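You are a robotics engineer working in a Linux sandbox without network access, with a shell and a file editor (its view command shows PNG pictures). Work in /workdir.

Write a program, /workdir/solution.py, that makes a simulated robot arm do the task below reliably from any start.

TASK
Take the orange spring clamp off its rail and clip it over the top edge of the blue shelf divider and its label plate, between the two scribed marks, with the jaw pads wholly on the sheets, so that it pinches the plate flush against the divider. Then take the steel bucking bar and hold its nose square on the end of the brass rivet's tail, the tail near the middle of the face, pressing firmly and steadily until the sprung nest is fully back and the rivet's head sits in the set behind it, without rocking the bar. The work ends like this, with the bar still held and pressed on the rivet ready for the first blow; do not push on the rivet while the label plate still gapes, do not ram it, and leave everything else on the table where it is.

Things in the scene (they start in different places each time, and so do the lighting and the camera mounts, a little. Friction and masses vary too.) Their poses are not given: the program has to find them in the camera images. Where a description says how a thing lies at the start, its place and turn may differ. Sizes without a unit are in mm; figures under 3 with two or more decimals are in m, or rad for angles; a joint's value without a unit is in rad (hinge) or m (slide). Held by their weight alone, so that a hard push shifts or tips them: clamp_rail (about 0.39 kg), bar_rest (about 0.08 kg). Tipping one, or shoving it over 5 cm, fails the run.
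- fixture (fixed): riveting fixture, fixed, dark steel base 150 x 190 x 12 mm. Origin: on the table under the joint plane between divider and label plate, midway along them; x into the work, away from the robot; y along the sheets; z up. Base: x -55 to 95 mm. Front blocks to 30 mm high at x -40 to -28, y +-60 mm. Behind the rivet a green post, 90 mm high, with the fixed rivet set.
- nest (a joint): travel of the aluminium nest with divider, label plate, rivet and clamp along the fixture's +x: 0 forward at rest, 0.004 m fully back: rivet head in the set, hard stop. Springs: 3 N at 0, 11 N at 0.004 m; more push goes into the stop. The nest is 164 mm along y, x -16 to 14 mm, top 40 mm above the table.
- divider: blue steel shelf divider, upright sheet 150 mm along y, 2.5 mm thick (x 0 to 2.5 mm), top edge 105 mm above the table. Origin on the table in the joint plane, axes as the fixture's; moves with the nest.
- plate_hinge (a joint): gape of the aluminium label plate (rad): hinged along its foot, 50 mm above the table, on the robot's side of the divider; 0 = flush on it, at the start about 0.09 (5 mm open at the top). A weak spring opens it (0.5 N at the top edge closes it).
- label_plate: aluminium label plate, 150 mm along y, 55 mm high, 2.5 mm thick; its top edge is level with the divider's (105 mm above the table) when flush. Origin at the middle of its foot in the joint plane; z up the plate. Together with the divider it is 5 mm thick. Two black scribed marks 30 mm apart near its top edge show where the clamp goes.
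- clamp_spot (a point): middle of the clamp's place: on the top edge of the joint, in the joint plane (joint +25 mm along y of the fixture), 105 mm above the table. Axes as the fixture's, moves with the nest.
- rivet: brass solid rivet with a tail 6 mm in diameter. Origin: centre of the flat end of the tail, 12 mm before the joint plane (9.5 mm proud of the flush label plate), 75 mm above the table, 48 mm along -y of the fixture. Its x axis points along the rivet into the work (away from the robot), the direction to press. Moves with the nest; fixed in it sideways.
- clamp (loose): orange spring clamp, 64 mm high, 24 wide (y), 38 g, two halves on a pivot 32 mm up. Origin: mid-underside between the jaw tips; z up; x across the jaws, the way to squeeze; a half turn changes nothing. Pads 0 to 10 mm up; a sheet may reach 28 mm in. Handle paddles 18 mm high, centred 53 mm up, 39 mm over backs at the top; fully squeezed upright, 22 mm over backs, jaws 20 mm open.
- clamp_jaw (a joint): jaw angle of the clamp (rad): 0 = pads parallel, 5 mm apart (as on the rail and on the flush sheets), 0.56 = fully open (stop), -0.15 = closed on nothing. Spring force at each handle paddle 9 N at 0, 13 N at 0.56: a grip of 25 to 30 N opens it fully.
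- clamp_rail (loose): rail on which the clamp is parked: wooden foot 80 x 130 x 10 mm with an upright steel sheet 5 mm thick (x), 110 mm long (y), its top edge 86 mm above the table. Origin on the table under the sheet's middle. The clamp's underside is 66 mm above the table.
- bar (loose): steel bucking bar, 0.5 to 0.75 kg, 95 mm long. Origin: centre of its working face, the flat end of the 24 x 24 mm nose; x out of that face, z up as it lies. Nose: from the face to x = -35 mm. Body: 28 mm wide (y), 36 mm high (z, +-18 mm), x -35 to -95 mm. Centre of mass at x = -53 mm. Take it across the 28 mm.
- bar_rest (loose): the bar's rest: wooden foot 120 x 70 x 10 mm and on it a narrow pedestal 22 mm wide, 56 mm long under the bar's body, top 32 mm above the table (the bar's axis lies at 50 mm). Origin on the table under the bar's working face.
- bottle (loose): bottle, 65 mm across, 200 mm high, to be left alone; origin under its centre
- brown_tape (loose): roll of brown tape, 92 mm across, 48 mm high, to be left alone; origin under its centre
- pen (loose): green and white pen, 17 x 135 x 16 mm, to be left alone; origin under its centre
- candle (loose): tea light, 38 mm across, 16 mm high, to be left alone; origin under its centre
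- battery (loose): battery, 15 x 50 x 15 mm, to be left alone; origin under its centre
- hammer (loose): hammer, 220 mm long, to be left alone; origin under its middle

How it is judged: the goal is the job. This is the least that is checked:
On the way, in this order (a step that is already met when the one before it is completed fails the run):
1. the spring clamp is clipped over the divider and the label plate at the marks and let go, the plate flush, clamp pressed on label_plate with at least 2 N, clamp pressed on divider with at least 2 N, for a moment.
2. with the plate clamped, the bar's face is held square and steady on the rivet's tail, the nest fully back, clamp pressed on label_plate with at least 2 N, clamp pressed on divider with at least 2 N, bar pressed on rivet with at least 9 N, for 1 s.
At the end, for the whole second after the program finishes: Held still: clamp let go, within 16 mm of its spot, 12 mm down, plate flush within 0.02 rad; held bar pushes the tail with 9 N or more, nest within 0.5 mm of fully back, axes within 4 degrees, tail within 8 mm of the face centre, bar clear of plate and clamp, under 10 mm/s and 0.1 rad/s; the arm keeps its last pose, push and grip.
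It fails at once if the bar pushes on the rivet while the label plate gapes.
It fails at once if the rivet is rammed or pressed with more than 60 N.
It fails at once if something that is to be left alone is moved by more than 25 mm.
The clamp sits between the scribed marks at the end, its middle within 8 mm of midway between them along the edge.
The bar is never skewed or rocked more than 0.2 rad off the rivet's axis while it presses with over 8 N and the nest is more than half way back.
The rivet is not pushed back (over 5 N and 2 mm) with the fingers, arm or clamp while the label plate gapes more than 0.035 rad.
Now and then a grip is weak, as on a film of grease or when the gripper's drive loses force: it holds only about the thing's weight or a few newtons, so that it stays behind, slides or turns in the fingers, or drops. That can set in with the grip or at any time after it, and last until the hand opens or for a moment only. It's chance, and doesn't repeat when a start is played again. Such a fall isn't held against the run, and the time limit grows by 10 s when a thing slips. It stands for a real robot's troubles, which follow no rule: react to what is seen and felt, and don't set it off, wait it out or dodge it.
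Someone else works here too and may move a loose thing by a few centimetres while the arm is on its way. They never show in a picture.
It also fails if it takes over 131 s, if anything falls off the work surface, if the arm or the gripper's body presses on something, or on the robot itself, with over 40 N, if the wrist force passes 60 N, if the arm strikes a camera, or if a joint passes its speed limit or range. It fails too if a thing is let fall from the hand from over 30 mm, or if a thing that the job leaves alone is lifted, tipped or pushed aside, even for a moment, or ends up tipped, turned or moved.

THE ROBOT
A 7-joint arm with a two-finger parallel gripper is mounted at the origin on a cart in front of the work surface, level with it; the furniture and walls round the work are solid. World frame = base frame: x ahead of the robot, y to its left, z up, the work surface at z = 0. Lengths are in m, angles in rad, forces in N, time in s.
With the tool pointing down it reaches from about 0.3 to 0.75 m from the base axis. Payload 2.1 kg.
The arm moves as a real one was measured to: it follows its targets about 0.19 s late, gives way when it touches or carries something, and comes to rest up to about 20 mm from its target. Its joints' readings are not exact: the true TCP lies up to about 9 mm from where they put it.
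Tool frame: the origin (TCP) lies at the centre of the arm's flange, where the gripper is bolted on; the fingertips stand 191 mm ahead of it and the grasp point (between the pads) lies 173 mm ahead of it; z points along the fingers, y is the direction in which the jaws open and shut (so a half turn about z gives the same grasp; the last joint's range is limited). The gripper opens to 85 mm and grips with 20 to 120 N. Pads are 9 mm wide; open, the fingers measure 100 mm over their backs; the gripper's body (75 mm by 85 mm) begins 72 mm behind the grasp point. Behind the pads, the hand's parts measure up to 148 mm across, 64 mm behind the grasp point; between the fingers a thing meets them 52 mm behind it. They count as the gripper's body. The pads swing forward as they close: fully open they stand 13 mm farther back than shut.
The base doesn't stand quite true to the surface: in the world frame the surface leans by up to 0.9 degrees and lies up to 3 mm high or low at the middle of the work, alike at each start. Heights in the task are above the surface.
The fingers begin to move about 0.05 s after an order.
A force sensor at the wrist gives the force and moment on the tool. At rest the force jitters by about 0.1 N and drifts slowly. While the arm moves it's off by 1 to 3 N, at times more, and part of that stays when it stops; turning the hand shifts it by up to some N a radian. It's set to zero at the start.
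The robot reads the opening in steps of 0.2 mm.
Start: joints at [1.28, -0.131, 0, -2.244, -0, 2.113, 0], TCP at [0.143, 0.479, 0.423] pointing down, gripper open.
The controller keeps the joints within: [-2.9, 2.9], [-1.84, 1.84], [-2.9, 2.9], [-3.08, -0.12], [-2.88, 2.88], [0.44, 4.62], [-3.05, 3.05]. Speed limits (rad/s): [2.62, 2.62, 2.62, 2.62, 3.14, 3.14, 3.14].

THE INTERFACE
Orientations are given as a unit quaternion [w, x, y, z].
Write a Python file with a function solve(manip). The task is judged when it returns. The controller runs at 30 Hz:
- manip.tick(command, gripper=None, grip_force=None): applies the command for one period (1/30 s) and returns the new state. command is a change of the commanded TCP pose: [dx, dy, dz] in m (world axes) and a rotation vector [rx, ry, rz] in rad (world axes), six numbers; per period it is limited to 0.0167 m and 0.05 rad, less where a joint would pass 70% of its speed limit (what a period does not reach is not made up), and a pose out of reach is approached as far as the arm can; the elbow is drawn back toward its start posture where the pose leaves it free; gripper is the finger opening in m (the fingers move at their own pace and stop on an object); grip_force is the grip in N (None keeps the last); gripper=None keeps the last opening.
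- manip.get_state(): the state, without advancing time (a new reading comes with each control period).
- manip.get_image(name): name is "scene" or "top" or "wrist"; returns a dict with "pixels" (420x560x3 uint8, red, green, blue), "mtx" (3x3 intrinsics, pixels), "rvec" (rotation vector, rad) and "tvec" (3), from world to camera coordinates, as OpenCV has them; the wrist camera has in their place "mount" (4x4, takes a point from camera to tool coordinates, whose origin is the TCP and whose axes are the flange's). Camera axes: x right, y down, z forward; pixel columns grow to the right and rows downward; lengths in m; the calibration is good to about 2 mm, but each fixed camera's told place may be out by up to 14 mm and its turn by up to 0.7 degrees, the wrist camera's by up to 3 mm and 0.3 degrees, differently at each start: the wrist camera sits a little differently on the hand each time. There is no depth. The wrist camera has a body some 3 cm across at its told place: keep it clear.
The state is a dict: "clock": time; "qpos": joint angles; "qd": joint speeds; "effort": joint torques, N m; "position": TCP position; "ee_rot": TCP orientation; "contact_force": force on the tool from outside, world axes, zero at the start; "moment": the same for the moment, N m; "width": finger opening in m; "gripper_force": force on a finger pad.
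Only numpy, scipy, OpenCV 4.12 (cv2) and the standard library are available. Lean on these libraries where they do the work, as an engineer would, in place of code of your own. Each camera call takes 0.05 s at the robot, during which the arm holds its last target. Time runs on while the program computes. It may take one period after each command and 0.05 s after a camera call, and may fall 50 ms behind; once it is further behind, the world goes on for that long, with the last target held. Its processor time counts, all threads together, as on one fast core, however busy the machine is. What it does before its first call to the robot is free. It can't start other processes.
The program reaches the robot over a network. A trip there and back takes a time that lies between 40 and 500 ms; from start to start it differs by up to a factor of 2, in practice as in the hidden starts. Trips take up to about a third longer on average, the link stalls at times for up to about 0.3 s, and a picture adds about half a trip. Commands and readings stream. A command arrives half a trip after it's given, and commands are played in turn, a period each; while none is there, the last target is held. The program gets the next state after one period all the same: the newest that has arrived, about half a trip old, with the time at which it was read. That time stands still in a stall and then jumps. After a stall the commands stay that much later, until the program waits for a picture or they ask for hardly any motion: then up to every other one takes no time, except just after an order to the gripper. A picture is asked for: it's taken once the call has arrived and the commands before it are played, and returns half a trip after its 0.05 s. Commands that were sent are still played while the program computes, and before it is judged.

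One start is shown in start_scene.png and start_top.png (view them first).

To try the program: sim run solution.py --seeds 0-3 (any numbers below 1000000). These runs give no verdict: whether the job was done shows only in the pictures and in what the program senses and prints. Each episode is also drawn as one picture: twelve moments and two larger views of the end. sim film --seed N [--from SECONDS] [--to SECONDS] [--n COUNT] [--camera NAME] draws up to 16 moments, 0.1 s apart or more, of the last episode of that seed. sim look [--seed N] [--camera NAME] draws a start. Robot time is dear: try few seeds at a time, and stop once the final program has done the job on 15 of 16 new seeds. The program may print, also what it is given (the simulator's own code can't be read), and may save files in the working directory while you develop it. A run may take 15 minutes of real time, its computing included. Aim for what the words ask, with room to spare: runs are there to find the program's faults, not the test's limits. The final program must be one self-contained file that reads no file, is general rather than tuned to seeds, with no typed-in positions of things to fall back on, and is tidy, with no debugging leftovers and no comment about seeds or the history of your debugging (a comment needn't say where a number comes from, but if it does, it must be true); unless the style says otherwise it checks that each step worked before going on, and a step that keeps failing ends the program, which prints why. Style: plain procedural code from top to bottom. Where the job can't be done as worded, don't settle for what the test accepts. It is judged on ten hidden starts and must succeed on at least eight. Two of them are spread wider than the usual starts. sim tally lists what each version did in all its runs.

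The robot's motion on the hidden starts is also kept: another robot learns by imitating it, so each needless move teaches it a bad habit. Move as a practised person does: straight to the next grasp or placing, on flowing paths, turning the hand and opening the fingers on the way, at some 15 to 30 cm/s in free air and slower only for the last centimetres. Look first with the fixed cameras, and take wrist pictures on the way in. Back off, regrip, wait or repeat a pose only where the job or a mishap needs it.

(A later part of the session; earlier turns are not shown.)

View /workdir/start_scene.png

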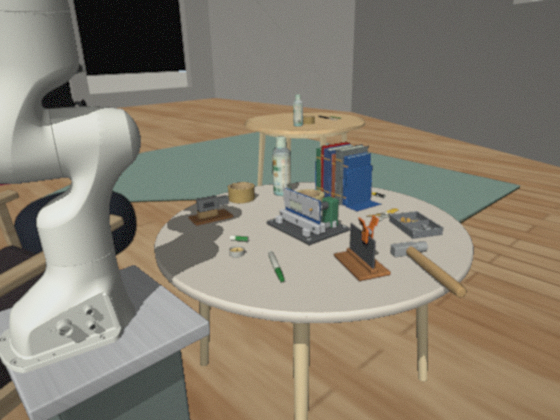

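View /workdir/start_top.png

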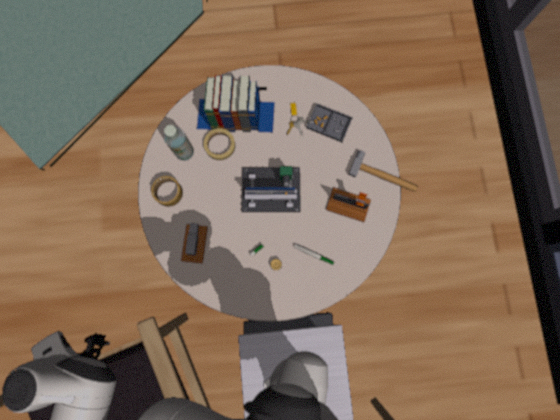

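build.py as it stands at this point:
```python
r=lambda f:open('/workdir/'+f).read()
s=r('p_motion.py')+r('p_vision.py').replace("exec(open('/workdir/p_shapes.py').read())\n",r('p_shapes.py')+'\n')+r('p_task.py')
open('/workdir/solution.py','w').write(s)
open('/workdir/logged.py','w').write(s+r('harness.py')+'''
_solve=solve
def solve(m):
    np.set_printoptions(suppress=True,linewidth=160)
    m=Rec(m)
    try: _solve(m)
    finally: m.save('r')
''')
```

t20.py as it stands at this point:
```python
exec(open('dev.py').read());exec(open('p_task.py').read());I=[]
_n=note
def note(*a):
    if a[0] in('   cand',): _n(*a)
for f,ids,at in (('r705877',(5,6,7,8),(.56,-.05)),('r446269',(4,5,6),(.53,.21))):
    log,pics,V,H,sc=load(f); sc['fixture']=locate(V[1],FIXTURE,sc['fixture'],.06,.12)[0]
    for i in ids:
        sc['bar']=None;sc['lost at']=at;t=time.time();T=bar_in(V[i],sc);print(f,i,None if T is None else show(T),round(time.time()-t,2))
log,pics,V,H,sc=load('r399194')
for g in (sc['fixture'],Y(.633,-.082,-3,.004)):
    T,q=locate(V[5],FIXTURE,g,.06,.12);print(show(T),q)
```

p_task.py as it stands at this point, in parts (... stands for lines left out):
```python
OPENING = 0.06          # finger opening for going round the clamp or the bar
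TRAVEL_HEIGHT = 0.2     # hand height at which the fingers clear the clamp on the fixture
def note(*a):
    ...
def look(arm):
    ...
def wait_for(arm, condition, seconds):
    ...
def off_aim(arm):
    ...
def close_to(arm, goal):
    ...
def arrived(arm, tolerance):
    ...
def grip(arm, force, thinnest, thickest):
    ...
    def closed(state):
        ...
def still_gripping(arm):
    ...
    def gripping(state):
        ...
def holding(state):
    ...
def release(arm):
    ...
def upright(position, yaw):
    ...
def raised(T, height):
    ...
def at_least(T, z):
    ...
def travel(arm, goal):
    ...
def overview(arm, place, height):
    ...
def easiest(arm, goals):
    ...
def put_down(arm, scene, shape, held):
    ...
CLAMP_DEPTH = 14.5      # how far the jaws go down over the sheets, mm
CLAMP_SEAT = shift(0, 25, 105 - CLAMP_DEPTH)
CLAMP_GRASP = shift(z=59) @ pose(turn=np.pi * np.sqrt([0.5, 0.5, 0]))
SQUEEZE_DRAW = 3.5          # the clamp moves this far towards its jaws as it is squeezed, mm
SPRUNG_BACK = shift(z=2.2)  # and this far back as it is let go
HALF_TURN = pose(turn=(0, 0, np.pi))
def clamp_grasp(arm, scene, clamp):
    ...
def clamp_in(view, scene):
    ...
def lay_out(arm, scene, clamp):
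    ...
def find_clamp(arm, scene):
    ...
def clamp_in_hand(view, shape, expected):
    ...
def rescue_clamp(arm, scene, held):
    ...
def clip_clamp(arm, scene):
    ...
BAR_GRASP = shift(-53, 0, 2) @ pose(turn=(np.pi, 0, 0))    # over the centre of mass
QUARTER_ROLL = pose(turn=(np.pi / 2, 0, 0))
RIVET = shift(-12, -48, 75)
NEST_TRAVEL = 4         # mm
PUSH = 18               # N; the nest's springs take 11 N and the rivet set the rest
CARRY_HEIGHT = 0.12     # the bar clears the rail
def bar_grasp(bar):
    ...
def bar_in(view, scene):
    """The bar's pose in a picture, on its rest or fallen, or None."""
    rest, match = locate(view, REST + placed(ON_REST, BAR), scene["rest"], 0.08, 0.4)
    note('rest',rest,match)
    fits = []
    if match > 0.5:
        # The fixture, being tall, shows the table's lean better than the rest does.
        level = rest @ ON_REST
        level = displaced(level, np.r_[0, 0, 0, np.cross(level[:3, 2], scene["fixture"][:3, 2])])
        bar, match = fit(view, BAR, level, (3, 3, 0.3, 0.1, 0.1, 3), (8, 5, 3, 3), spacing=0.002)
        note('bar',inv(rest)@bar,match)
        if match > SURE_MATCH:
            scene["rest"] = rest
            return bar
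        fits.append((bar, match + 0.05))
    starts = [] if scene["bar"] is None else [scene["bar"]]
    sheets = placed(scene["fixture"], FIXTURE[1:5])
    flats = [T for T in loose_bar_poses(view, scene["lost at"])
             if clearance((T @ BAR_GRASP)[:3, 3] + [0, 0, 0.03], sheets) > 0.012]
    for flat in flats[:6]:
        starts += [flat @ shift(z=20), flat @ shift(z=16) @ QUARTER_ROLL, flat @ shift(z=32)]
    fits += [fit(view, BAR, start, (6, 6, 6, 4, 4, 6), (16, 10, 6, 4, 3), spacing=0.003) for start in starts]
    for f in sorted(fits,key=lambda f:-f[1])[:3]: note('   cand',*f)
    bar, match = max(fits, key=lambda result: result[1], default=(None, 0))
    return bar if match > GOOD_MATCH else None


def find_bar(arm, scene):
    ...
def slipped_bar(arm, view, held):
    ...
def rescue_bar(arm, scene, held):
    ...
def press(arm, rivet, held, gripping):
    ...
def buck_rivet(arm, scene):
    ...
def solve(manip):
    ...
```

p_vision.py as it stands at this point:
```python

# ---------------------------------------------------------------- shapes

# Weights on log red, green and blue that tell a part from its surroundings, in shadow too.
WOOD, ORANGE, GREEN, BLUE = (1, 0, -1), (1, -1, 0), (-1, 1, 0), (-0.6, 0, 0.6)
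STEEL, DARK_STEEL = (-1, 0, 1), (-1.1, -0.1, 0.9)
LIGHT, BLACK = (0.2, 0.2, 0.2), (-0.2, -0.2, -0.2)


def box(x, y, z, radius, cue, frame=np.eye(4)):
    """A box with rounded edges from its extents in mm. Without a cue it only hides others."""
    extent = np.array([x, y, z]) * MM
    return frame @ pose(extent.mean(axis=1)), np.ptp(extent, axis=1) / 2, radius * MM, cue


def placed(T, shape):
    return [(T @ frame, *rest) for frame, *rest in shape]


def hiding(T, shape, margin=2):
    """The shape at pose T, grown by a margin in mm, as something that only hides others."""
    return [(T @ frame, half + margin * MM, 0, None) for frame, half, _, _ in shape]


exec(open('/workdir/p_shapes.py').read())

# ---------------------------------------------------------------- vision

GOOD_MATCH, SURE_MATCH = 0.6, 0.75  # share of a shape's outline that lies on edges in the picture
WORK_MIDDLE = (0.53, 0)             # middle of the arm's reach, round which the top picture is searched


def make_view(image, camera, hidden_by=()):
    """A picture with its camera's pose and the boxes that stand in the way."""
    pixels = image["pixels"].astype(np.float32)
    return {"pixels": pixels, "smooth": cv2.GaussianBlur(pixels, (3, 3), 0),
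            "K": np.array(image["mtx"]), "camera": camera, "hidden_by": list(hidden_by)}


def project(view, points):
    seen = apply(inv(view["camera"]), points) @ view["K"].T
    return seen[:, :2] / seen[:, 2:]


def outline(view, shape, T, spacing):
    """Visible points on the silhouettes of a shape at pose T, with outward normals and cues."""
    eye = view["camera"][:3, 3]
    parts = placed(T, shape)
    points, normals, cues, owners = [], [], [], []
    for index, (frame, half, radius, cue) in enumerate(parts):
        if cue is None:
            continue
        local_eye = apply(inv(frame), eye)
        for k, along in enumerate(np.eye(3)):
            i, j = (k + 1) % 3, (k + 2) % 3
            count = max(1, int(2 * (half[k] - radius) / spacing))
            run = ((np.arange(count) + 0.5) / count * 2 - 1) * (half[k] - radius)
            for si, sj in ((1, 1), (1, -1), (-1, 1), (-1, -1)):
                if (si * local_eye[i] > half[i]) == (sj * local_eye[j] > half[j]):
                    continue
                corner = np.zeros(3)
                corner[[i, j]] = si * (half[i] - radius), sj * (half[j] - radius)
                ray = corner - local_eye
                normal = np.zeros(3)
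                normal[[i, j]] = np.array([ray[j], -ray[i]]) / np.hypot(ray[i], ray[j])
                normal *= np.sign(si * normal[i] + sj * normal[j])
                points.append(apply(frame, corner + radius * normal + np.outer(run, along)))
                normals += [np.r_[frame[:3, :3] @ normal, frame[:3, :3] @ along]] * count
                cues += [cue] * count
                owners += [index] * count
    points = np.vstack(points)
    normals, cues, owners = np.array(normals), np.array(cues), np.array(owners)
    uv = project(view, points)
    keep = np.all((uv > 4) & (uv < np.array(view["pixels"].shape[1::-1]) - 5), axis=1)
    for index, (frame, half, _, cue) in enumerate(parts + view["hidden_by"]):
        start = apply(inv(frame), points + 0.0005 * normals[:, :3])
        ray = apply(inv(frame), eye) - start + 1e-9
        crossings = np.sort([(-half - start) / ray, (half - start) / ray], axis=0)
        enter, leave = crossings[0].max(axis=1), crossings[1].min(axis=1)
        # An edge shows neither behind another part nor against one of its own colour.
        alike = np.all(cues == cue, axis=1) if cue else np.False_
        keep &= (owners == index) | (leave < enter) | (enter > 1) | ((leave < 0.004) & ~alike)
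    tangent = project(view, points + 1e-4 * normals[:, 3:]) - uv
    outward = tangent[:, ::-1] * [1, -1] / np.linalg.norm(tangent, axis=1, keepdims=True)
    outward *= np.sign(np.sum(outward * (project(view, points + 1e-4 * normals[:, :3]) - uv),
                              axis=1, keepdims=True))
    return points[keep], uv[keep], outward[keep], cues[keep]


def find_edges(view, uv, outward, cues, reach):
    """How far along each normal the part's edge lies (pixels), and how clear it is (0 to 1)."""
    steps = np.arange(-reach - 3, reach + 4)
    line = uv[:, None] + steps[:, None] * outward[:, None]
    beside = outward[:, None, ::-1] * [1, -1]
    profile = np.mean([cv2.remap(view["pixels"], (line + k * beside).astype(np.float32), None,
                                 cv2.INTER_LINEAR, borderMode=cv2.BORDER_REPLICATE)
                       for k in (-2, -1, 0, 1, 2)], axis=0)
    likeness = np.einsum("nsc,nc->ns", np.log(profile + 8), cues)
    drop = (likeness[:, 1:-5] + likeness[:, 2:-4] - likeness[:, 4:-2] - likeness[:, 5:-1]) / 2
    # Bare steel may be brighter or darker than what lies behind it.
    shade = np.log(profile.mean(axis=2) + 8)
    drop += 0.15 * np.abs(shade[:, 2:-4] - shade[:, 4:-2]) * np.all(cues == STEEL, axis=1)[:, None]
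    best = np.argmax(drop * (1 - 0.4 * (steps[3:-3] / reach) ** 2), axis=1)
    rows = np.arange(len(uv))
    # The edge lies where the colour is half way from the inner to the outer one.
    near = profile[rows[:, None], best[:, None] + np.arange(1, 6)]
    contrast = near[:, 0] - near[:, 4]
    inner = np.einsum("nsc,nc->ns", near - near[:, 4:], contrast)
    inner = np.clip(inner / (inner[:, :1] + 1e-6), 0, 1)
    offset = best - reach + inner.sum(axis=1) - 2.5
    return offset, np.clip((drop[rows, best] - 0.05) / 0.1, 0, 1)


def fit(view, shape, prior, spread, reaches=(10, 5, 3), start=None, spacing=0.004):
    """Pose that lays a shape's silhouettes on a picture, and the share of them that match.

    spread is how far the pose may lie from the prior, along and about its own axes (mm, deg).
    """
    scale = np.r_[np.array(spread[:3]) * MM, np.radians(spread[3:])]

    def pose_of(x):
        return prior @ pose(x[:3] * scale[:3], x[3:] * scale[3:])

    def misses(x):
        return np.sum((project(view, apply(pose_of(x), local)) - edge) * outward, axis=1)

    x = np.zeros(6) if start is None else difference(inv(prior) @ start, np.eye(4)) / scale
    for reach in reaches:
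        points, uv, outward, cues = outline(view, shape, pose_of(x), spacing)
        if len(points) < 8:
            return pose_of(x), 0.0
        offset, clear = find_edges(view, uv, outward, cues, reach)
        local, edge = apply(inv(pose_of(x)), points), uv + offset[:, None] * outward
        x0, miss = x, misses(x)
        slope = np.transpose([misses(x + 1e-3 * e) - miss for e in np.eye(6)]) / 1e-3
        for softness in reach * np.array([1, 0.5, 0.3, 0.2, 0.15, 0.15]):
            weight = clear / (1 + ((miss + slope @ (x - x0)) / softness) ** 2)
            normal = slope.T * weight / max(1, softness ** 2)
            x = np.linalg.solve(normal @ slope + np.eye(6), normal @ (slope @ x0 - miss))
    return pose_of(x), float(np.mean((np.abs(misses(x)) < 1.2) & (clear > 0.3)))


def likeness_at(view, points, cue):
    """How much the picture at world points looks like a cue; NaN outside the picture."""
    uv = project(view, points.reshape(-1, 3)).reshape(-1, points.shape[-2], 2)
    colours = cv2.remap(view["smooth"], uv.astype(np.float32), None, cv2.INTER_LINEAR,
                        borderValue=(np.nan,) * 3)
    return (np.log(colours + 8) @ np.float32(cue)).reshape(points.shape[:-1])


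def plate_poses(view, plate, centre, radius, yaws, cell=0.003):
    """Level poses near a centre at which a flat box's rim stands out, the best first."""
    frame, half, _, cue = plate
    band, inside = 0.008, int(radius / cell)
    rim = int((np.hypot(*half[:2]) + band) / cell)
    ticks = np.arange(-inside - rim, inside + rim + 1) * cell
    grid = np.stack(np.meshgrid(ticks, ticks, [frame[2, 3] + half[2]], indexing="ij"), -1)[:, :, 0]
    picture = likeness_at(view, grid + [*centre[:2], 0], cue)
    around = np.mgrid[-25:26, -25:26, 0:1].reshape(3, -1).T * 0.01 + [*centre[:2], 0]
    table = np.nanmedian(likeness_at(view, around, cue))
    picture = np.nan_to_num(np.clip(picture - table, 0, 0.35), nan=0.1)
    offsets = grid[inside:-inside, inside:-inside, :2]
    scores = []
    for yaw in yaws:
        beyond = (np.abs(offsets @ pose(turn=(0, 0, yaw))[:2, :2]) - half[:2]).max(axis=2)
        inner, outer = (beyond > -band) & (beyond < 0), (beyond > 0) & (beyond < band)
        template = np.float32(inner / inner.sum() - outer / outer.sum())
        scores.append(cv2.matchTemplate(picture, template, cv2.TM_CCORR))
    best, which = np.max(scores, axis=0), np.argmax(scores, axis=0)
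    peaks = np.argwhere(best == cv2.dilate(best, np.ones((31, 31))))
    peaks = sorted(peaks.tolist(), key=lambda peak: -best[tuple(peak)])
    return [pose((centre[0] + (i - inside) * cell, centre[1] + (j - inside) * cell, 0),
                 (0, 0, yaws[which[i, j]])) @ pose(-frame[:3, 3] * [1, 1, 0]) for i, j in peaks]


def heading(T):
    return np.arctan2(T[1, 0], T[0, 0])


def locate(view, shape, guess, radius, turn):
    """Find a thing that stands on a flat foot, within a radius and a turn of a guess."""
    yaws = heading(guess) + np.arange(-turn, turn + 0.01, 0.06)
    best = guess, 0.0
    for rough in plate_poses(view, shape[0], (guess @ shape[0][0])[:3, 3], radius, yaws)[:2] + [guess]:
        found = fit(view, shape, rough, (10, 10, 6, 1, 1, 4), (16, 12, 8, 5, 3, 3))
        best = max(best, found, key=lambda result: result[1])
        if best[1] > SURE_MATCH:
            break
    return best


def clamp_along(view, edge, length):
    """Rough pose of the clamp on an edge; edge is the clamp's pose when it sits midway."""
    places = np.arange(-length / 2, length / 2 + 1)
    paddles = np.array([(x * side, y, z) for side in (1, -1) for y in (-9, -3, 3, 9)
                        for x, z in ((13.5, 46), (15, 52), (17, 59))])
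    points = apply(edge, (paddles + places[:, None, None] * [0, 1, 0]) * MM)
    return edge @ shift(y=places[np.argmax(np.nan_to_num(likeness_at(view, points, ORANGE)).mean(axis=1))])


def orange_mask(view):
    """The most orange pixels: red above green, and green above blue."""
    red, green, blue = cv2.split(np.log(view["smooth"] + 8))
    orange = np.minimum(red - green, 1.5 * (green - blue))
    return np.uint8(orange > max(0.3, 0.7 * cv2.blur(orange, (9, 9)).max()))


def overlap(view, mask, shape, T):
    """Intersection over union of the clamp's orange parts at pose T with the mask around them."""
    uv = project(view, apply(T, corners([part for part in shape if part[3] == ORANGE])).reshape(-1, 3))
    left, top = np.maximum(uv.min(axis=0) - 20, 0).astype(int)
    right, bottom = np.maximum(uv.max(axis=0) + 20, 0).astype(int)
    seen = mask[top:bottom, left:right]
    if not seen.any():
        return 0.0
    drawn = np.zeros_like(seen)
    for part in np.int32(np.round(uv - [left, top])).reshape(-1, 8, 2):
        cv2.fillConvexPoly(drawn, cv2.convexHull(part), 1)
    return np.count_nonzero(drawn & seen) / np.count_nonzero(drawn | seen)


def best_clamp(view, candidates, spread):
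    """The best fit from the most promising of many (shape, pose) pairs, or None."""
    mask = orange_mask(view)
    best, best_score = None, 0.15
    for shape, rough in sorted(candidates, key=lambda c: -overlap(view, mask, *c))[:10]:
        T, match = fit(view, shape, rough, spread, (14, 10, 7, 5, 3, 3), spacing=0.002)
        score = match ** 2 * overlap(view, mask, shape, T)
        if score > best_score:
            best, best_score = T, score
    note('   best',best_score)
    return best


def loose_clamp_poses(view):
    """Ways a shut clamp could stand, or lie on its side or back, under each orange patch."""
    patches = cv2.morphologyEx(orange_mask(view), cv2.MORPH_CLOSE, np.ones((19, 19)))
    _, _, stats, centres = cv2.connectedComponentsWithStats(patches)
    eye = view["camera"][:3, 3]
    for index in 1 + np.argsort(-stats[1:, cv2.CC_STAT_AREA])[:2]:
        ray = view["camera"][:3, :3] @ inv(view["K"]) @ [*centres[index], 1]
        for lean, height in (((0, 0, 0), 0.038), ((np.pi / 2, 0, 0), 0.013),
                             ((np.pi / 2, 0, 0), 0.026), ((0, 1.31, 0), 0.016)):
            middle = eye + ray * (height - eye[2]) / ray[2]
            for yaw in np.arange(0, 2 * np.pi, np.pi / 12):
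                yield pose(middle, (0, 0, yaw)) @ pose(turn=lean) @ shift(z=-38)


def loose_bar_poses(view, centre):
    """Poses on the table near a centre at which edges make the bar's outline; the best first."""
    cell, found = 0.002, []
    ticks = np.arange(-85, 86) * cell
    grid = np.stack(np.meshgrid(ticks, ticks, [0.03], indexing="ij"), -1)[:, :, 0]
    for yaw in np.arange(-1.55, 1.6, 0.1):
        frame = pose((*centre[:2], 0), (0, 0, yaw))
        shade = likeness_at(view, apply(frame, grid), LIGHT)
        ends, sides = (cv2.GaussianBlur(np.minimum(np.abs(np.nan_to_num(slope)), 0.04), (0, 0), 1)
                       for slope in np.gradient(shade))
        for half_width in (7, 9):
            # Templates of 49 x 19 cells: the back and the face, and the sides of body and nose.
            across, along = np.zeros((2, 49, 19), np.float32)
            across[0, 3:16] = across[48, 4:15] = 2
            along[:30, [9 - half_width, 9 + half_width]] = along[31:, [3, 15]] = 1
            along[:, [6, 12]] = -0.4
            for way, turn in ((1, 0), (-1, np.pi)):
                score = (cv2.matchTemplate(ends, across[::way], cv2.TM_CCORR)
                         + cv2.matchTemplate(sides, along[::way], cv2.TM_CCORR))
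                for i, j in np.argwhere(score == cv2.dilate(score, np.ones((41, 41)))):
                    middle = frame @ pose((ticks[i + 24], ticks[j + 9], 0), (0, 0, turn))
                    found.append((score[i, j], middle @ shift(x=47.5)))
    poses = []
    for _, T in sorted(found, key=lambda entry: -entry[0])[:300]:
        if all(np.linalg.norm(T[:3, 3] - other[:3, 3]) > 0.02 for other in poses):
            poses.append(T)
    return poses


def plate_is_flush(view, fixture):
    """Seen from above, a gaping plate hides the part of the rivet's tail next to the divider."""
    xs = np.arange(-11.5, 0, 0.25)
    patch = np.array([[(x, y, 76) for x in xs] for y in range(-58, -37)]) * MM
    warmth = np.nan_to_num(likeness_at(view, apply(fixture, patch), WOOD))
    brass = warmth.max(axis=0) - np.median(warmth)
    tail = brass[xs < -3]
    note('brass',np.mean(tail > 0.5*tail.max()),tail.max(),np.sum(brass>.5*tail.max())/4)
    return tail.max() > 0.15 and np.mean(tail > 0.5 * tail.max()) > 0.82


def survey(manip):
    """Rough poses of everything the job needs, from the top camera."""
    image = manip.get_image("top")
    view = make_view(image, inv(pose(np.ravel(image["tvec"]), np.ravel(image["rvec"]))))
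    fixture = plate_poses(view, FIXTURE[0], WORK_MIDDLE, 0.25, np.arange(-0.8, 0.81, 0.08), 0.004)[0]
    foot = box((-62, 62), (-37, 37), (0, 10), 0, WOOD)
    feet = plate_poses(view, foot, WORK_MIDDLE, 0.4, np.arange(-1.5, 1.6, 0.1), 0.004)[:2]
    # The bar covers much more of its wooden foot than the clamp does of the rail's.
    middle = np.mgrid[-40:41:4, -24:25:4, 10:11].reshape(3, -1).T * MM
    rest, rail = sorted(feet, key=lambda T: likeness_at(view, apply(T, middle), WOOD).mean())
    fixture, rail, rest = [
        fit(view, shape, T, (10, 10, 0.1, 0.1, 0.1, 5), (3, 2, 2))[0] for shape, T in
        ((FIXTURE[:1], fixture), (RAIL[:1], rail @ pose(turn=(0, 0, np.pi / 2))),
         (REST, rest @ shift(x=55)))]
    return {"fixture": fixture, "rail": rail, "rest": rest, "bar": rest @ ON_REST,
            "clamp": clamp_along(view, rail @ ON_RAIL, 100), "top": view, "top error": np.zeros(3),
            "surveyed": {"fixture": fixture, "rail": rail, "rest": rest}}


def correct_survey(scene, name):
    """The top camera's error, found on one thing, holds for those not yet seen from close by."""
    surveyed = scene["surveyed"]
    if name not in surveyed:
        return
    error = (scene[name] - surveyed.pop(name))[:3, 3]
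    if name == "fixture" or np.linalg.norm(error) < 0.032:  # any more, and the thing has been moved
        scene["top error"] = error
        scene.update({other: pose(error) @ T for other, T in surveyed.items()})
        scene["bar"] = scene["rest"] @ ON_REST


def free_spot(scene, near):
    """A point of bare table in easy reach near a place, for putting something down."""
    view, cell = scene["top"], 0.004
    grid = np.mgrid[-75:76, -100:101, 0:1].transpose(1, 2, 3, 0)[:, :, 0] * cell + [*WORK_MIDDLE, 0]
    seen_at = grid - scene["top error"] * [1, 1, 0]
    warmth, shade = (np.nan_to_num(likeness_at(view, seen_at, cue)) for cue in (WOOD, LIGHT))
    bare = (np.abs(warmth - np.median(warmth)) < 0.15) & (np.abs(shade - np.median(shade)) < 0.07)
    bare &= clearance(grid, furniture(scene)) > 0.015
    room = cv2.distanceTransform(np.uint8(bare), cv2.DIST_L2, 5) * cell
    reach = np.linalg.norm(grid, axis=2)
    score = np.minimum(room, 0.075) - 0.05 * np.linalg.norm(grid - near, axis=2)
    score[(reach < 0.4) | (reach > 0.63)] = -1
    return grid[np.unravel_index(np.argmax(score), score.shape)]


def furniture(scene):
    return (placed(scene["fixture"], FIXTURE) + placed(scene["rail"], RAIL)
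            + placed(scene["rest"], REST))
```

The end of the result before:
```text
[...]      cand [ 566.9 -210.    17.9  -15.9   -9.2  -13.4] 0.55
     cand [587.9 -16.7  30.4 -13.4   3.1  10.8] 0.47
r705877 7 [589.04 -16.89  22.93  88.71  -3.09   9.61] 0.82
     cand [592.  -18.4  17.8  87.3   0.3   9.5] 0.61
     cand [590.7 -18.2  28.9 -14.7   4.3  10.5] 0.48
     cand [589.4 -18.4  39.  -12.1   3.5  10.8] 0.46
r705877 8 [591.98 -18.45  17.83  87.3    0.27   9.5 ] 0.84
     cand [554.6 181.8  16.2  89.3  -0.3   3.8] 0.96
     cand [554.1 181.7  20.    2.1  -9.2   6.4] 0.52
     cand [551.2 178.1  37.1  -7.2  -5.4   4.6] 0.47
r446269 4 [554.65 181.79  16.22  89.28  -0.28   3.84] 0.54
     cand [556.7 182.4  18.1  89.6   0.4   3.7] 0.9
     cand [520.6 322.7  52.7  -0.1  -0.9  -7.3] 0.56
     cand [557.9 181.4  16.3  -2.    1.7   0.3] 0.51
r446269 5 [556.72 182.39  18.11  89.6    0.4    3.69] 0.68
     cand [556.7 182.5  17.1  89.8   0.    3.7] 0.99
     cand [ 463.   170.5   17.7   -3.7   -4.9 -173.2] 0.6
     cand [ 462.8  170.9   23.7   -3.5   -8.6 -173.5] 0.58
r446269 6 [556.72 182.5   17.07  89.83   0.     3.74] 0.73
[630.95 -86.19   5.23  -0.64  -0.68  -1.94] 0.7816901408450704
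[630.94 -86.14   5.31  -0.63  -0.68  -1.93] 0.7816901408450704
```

```bash
cd /workdir; python3 - <<'E'
s=open('p_task.py').read()
a=s.index('    sheets = placed(');b=s.index('    return bar if match')
s=s[:a]+'''    for flat in loose_bar_poses(view, scene["lost at"])[:8]:
        starts += [flat @ shift(z=20), flat @ shift(z=16) @ QUARTER_ROLL, flat @ shift(z=32)]
    # Poses that would reach into the fixture, the rail or the rest are those things' own edges.
    core, obstacles = np.mgrid[-90:0:8, -8:9:8, -8:9:8].reshape(3, -1).T * MM, furniture(scene)
    for start in starts:
        if clearance(apply(start, core), obstacles).min() > -0.005:
            bar, match = fit(view, BAR, start, (6, 6, 6, 4, 4, 6), (16, 10, 6, 4, 3), spacing=0.003)
            if clearance(apply(bar, core), obstacles).min() > 0 and apply(bar, core)[:, 2].min() < 0.05:
                fits.append((bar, match))
    for f in sorted(fits,key=lambda f:-f[1])[:3]: note('   cand',*f)
    bar, match = max(fits, key=lambda result: result[1], default=(None, 0))
'''+s[b:]
open('p_task.py','w').write(s)
E
sed -i 's/drop += 0.15 \*/drop += 0.22 */' p_vision.py; python3 build.py; python3 t20.py; sim run logged.py --seeds 20-27 > o1.txt; grep -v -e mount -e found -e grasp o1.txt | cut -c1-150
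```

```text
     cand [585.9 -16.4  24.6  89.6  -4.5  16. ] 0.84
     cand [584.8 -18.9  43.3  -9.1  -4.7  16.2] 0.65
     cand [ 557.9 -204.4   56.5   -0.3   -0.8  -16.7] 0.63
r705877 5 [585.92 -16.44  24.6   89.63  -4.52  15.97] 0.56
     cand [586.5 -15.7  39.2  -9.8   1.7  11.9] 0.47
     cand [588.4 -13.6  24.6 -13.9   0.7  12.3] 0.44
     cand [ 563.1 -208.8   52.5   -0.3   -0.8  -16.7] 0.42
r705877 6 None 0.68
     cand [ 494.7  -39.3   35.1   -1.7    0.  -168.1] 0.52
     cand [ 594.7 -101.6   33.8    0.7    1.5  -84.8] 0.45
     cand [588.2 -14.3  24.7 -14.2   1.3  12.1] 0.44
r705877 7 None 0.6
     cand [ 498.2  -41.    30.3   -1.3   -1.7 -167.6] 0.52
     cand [590.3 -16.   27.4 -14.1   0.7  12.1] 0.45
     cand [589.  -16.6  37.4 -12.3   0.7  12.1] 0.44
r705877 8 None 0.72
     cand [554.6 181.7  16.4  89.3  -0.5   3.8] 1.0
     cand [554.1 181.7  20.3   1.7  -9.2   6.3] 0.54
     cand [551.8 179.   33.3  -8.5  -3.6   4.8] 0.5
r446269 4 [554.63 181.75  16.43  89.34  -0.46   3.81] 0.53
     cand [556.7 182.4  18.   89.6   0.5   3.7] 0.98
     cand [520.5 322.7  52.7  -0.1  -0.9  -7.3] 0.56
     cand [557.2 181.7  16.4  -1.2   4.4   0.6] 0.55
r446269 5 [556.71 182.39  18.03  89.65   0.47   3.68] 0.87
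     cand [556.7 182.5  17.1  89.8   0.    3.7] 0.99
     cand [536.5  65.4  26.4   1.   -0.4 173.1] 0.6
     cand [ 463.   170.5   18.    -3.7   -5.1 -173.2] 0.58
r446269 6 [556.72 182.49  17.05  89.84   0.01   3.73] 0.75
[630.95 -86.19   5.23  -0.64  -0.68  -1.94] 0.7816901408450704
[630.94 -86.14   5.31  -0.63  -0.68  -1.93] 0.7816901408450704
seed 20: ran (24.88 s, 0.33 s of it while the program computed)
  peaks (forces smoothed over 0.04 s; joint_speed as a share of its limit): {'wrist_N': 19.74, 'joint_speed': 0.32}
  printed:
      rail [450.3 113.8   2.1   0.3   1.2 178.8] 0.9
      clamp [-0.  23.1 65.7 -0.1 -0.2 -0.1] 0.88
      grip 1.0 19.03 52.97 1.13 6.13
      held [-0.9  0.  -0.3  0.8  1.2 -0.4] 0.9
      fixture [ 596.  -112.2    1.8   -0.3   -0.9    1.7] 0.93
      arrived [-0.1 -0.1 -0.7  0.1 -0.1 -0. ] 10.32
      fixture [ 596.4 -111.     1.8   -0.2   -0.9    1.7] 0.78
      placed [ 0.9  0.5 -2.2 -0.5  0.5 -0.1] 0.95
      brass 1.0 0.69 10.25
      rest [ 487.2 -228.7    0.1   -0.1   -2.    -8. ] 0.83
      bar [-2.8  0.1 49.8  0.   1.1  0. ] 0.97
      grip 1.0 24.76 111.67 2.81 17.16
      weight 6.82
      held [ 0.7  0.  -0.1  0.1  0.1 -0.1] 0.83
      fixture [-1.9  1.4 -0.  -0.  -0.   0.2] 1.0
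      held [ 0.6 -0.  -0.3  0.1 -0.1 -0.1] 0.82
      end 23.47 [ 4.8 -0.9  0.6 -0.1 -0.2 -0. ] [-19.03   0.57   1.01]
    The clamp is on and the bar is pressed on the rivet.
    saved data/r737772.pkl
seed 21: ran (25.5 s, 0.44 s of it while the program computed)
  peaks (forces smoothed over 0.04 s; joint_speed as a share of its limit): {'wrist_N': 20.2, 'joint_speed': 0.27}
  printed:
      rail [540.5 133.5   2.8  -0.1   0.7 159.8] 0.91
      clamp [  0.2 -17.6  65.7  -0.1   0.1   0. ] 0.98
      grip 1.0 19.18 52.41 1.17 6.42
      held [-1.3  0.6 -0.2  0.9  1.5 -0.3] 0.97
      fixture [634.5 -50.7   2.7  -0.3  -0.7  -9.3] 0.93
      arrived [ 0.2 -0.8 -0.4 -0.1 -0.2 -0.2] 10.57
      fixture [635.1 -49.9   3.   -0.3  -0.8  -9.3] 0.77
      placed [ 1.   0.1 -0.6 -0.5  0.8 -0.1] 0.95
      brass 1.0 0.75 10.25
      rest [ 562.1 -284.2    0.4   -1.2   -1.6    8. ] 0.9
      bar [-1.3  0.1 49.8  0.7  0.9 -0.1] 0.97
      grip 1.0 24.76 111.35 1.98 17.0
      weight 7.05
      held [ 1.5 -0.  -0.1  0.2  0.4 -0.1] 0.8
      fixture [-1.8  3.   0.3 -0.   0.   0.1] 1.0
      held [ 1.4  0.3 -0.3  0.2  0.1  0.1] 0.73
      end 24.06 [ 4.3  0.4  0.6 -0.  -0.2 -0.1] [-19.38   0.14   0.97]
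    The clamp is on and the bar is pressed on the rivet.
    saved data/r169837.pkl
seed 22: ran (28.87 s, 0.31 s of it while the program computed)
  peaks (forces smoothed over 0.04 s; joint_speed as a share of its limit): {'wrist_N': 22.12, 'joint_speed': 0.31}
  printed:
      rail [498.1 185.4   2.3  -0.5  -1.   16.9] 0.91
      clamp [  0.2 -14.   65.8   0.1  -0.   -0. ] 0.99
      grip 1.0 19.18 52.49 0.88 6.68
      held [-0.8  0.3 -0.2  0.6  1.  -0.2] 0.98
      fixture [581.1  -4.4   2.2  -0.5  -0.9   5.1] 0.95
      arrived [ 0.1  0.1 -0.6  0.1 -0.1 -0. ] 11.02
      fixture [581.3  -3.    2.2  -0.5  -0.8   5.1] 0.79
      placed [ 0.9 -0.3 -0.9 -0.4  0.5 -0. ] 0.96
      brass 1.0 0.81 10.25
      rest [ 491.5 -250.6   -0.    -0.1   -2.1  -16.9] 0.91
      bar [-1.7 -0.2 49.8 -0.1  1.1 -0.2] 0.96
      grip 1.0 24.76 111.62 2.78 19.13
      weight 7.17
      held [ 0.5 -0.1  0.   0.2  0.6 -0.2] 0.87
      fixture [-2.5  2.9  0.2 -0.   0.   0.1] 1.0
      held [ 0.4  0.  -0.1  0.1  0.2 -0.1] 0.76
      end 27.34 [ 5.7 -0.2  0.9 -0.1 -0.3 -0. ] [-21.39   0.04   1.02]
    The clamp is on and the bar is pressed on the rivet.
    saved data/r807192.pkl
seed 23: ran (55.04 s, 5.43 s of it while the program computed)
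  peaks (forces smoothed over 0.04 s; joint_speed as a share of its limit): {'wrist_N': 8.77, 'joint_speed': 0.49}
  printed:
      rail [ 486.9 -271.9   -0.6   -0.7   -0.3    8.2] 0.91
      clamp [  0.1 -10.1  65.8   0.5  -0.1   0. ] 0.99
      grip 1.0 19.03 52.95 0.68 8.28
      held [ 0.1  0.1 -0.2  0.9 -0.7 -0.2] 0.93
      fixture [605.5 -64.4   2.3  -0.2  -0.9  -8.8] 0.95
      arrived [ 0.3  1.4 -0.5 -0.  -0.2 -0. ] 12.97
      fixture [605.8 -63.6   2.3  -0.1  -0.8  -8.8] 0.79
      placed [ 1.   1.9 -0.7 -0.7  0.8 -0. ] 0.96
      brass 1.0 0.73 10.0
      rest [532.3 213.6   3.4  -1.5   0.3  -5.5] 0.83
      bar [ 0.5 -1.  49.8  1.4 -1.1 -1.3] 0.97
      grip 1.0 24.76 110.77 2.56 20.13
      held [-2.8 -0.9 -0.9  0.5 -1.8 -0.5] 0.46
      slipped [ -3.   -0.  -12.7   0.2  -0.3   0. ] 0.95
    Trouble bucking the rivet: the bar slipped.
      rest [534.2 217.    6.5  -0.6  -1.1  -5.1] 0.78
      bar [-0.6 -3.1 50.   0.5  0.3 -0.1] 0.52
         cand [409.7 268.8  22.7   0.6  -1.7  -6.9] 0.86
         cand [409.5 268.9  23.5   1.3  -1.8  -7.1] 0.81
         cand [315.7 281.7  16.4   0.1   1.4 170.7] 0.68
      rest [537.4 218.4  -3.1   0.1  -0.3  -5. ] 0.97
      bar [ 0.4 -2.  50.  -0.3 -0.5  1. ] 1.0
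      rest [532.9 213.9   3.4   0.1  -0.5  -5.1] 0.56
      bar [ 0.9 -4.3 50.  -0.2 -0.3 -0.1] 0.31
         cand [532.9 209.5  53.4  -0.1  -0.8  -5.2] 0.36
         cand [531.6 218.3  45.8  -3.   -2.1  -4.5] 0.33
         cand [434.  202.3  16.3  89.1   7.6 174. ] 0.21
      rest [533.6 212.1   2.5   3.    0.7  -5.1] 0.71
      bar [ 0.2 -1.5 50.1 -3.1 -1.5 -0.2] 0.35
         cand [625.7 270.7  29.6   1.9  -2.5 -78.5] 0.7
         cand [628.6 273.6  20.4   2.3  -2.  -80. ] 0.55
         cand [534.1 207.9  52.5  -0.1  -0.8  -5.4] 0.4
      rest [533.8 209.3   1.9   0.   -0.2  -5.8] 1.0
      bar [ 0.  -0.  50.  -0.2 -0.6  0. ] 0.0
         cand [ 581.7  271.    14.6   89.8    6.1 -151.2] 0.27
         cand [759.7 359.1  33.8   0.3   0.3  77.4] 0.26
         cand [667.5 296.8  19.8  -0.3  -1.7   7.4] 0.22
      rest [534.9 208.9   4.6   0.4   0.1  -5.9] 0.87
      bar [ 0.  -0.3 50.  -0.6 -0.9  0.3] 0.63
         cand [535.  208.3  54.6  -0.1  -0.8  -5.6] 0.68
         cand [555.8 160.1  24.9  -0.4  -1.4  -1.9] 0.6
         cand [556.3 157.1  22.7  90.   -4.4  -0.1] 0.59
      rest [532.8 213.6   3.1   1.   -0.2  -5.1] 0.55
      bar [ 0.8 -3.8 50.1 -1.2 -0.6 -0.1] 0.28
         cand [533.  208.9  53.1  -0.1  -0.8  -5.2] 0.33
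         cand [532.9 209.6  54.4   2.4  -0.8  -5. ] 0.31
         cand [ 550.9  260.7   33.     0.2    0.3 -109.7] 0.27
      rest [533.5 211.8   3.3   0.2  -0.3  -5.2] 0.56
      bar [ 0.8 -4.2 50.  -0.3 -0.5  0.1] 0.3
         cand [629.7 281.5  14.5   0.1  -5.9 -85.2] 0.5
         cand [632.8 282.8  12.5  91.1 -11.5 -87.7] 0.48
         cand [596.2 352.5  29.7  -0.5  -0.2 117.7] 0.46
      rest [533.2 212.3   3.1   0.1  -0.1  -5.1] 0.55
      bar [ 1.2 -4.1 50.  -0.2 -0.7  0.3] 0.31
         cand [618.5 278.6  20.7   0.7  -3.1 -91. ] 0.5
         cand [616.5 275.4  29.9  -0.2  -4.4 -89.2] 0.47
         cand [620.4 278.7  17.9  90.1  -3.6 -92.5] 0.43
      rest [533.6 211.8   2.7   0.8  -0.   -5.2] 0.54
      bar [ 0.6 -3.7 50.1 -0.9 -0.8 -0.1] 0.28
         cand [629.5 281.3  14.    0.6  -5.9 -85.5] 0.56
         cand [632.9 282.6  12.4  90.9 -11.3 -87.7] 0.52
         cand [624.6 378.6   9.5  89.6   2.2  91.2] 0.4
      rest [534.8 210.2   2.7   3.2   1.   -5.2] 0.71
      bar [-0.2 -1.8 50.1 -3.3 -1.8 -0.5] 0.36
         cand [535.  205.5  52.6  -0.1  -0.8  -5.8] 0.41
         cand [683.1 314.2  18.8  90.7   5.8 -13.9] 0.36
         cand [682.8 315.4  22.7   0.   -0.5 -16.1] 0.3
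      rest [533.6 211.9   3.    0.1   0.1  -5.2] 0.55
      bar [ 0.6 -4.1 50.  -0.2 -0.9  0.1] 0.34
         cand [629.9 281.4  14.4   0.6  -6.  -85.2] 0.52
         cand [633.2 282.8  12.7  91.1 -11.6 -87.7] 0.52
         cand [596.  352.9  29.9  -0.4   0.1 117.5] 0.46
    Giving up: bucking the rivet keeps failing.
    saved data/r888296.pkl
seed 24: ran (27.81 s, 0.28 s of it while the program computed)
  peaks (forces smoothed over 0.04 s; joint_speed as a share of its limit): {'wrist_N': 19.76, 'joint_speed': 0.47}
  printed:
      rail [ 485.5 -277.6   -0.2    0.2    0.7  140.5] 0.84
      clamp [  0.  -15.2  65.8  -0.4   0.1   0.1] 0.92
      grip 1.0 19.18 52.35 1.27 7.85
      held [-1.  -0.5 -0.2  0.7  1.2 -0.2] 0.98
      fixture [585.5 -30.8   2.2  -0.6  -1.1   1.2] 0.93
      arrived [ 0.1  0.4 -0.8  0.  -0.1 -0.1] 12.19
      fixture [585.7 -29.4   2.2  -0.5  -1.    1.3] 0.77
      placed [ 1.1  0.8 -1.4 -0.6  0.6 -0.1] 0.97
      brass 1.0 0.79 10.0
      rest [549.9 181.6   3.5   0.6  -1.3  -2.3] 0.88
      bar [-0.9 -0.  50.  -1.   0.3  0.1] 0.81
      grip 1.0 24.76 111.09 2.88 18.94
      weight 5.46
      held [-0.2  0.4  0.1  0.1  0.2  0.3] 0.8
      fixture [-3.   3.  -0.6 -0.1 -0.   0.2] 1.0
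      held [-0.4  0.5 -0.1  0.   0.4  0.4] 0.72
      end 26.35 [ 6.5 -0.1  0.9 -0.2 -0.4  0. ] [-19.11   0.26   0.72]
    The clamp is on and the bar is pressed on the rivet.
    saved data/r387108.pkl
seed 25: ran (27.4 s, 0.32 s of it while the program computed)
  peaks (forces smoothed over 0.04 s; joint_speed as a share of its limit): {'wrist_N': 20.18, 'joint_speed': 0.47}
  printed:
      rail [ 423.7 -243.    -1.6    0.6    0.8  172.6] 0.92
      clamp [-0.2 17.4 65.8 -0.5 -0.   0.2] 0.94
      grip 1.0 19.18 52.27 1.18 7.77
      held [-0.7 -0.2 -0.2  0.5  0.5 -0.2] 0.92
      fixture [617.8 -97.8   2.4  -0.7  -1.1  -2.3] 0.95
      arrived [ 0.1  1.1 -0.7 -0.  -0.1  0. ] 12.2
      fixture [617.9 -96.6   2.4  -0.5  -1.   -2.2] 0.77
      placed [ 1.   1.1 -0.3 -0.8  0.7 -0. ] 0.96
      brass 1.0 0.72 10.25
      rest [571.8 151.8   2.4  -0.4   0.4  17.9] 0.86
      bar [ 1.6 -0.4 50.  -0.5 -1.2 -0.4] 0.88
      grip 1.0 24.92 111.49 2.75 18.4
      weight 6.77
      held [ 0.5  0.2  0.  -0.1 -0.9 -0.1] 0.8
      fixture [-3.1  2.1 -0.  -0.  -0.   0.1] 1.0
      held [ 0.3  0.3  0.1  0.  -0.4 -0. ] 0.78
      end 25.97 [ 6.1 -0.   1.1 -0.2 -0.3  0.1] [-19.63   0.38   1.28]
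    The clamp is on and the bar is pressed on the rivet.
    saved data/r309054.pkl
seed 26: ran (27.12 s, 0.28 s of it while the program computed)
  peaks (forces smoothed over 0.04 s; joint_speed as a share of its limit): {'wrist_N': 20.42, 'joint_speed': 0.28}
  printed:
      rail [566.  175.1   3.   -0.1   1.1 170.9] 0.87
      clamp [-0.1 14.8 65.8 -0.2  0.1  0.1] 0.94
      grip 1.0 19.18 52.22 1.09 6.53
      held [-1.3 -0.3 -0.2  0.4  1.6 -0.4] 0.98
      fixture [634.3 -24.4   2.9  -0.5  -1.    6.2] 0.94
      arrived [-0.1 -0.4 -0.5 -0.  -0.1 -0. ] 10.58
      fixture [634.5 -23.1   2.8  -0.4  -1.    6.2] 0.78
      placed [ 0.9  0.  -0.3 -0.1  0.4  0. ] 0.98
      brass 1.0 0.75 10.25
      rest [ 565.5 -259.4   -0.4   -0.9    0.5   -5.6] 0.88
      bar [ 1.9 -0.4 50.1  0.7 -1.6 -0.6] 0.91
      grip 1.0 24.92 111.84 2.32 17.96
      weight 5.19
      held [ 0.3 -0.4  0.5  0.   0.9 -0.6] 0.83
      fixture [-1.5  1.6 -0.4 -0.1 -0.   0.2] 0.91
      held [ 0.2  0.2  0.3 -0.   0.7 -0.2] 0.65
      end 25.68 [ 5.2 -0.2  0.9 -0.2 -0.3  0. ] [-19.98   0.11   1.23]
    The clamp is on and the bar is pressed on the rivet.
    saved data/r814020.pkl
seed 27: ran (30.38 s, 0.25 s of it while the program computed)
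  peaks (forces smoothed over 0.04 s; joint_speed as a share of its limit): {'wrist_N': 21.25, 'joint_speed': 0.51}
  printed:
      rail [ 400.6 -199.2   -2.2   -0.6   -0.3    6.9] 0.94
      clamp [-0.  -9.8 65.8  0.2 -0.  -0.3] 0.99
      grip 1.0 19.18 51.98 1.18 8.02
      held [ 0.1  1.  -0.2  0.6  0.   0.4] 0.96
      fixture [563.8 -31.5   2.   -0.4  -0.8  -3.3] 0.95
      arrived [ 0.2  1.6 -0.8  0.  -0.1 -0. ] 12.58
      fixture [564.  -30.6   1.9  -0.3  -0.7  -3.2] 0.82
      placed [ 1.1  1.6 -0.1 -0.3  0.6 -0.2] 1.0
      brass 1.0 0.8 10.25
      rest [469.2 291.1   4.1   0.6  -2.4 -11.3] 0.96
      bar [-0.6  0.1 49.9 -0.8  1.6  0.2] 0.97
      grip 1.0 24.76 111.33 2.4 19.96
      weight 5.9
      held [-0.7 -0.  -0.2  0.3  0.2 -0. ] 0.86
      fixture [-2.3  3.3  0.3  0.   0.   0. ] 1.0
      held [-0.8  0.  -0.4  0.2 -0.3 -0. ] 0.76
      end 28.92 [ 6.8  0.   0.9 -0.1 -0.4 -0. ] [-21.06   0.26   1.6 ]
    The clamp is on and the bar is pressed on the rivet.
    saved data/r533399.pkl
seed 20 drawn, picture: /workdir/pics/film_42_20.png
seed 21 drawn, picture: /workdir/pics/film_42_21.png
seed 22 drawn, picture: /workdir/pics/film_42_22.png
seed 23 drawn, picture: /workdir/pics/film_42_23.png
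seed 24 drawn, picture: /workdir/pics/film_42_24.png
seed 25 drawn, picture: /workdir/pics/film_42_25.png
seed 26 drawn, picture: /workdir/pics/film_42_26.png
seed 27 drawn, picture: /workdir/pics/film_42_27.png
8 run
```

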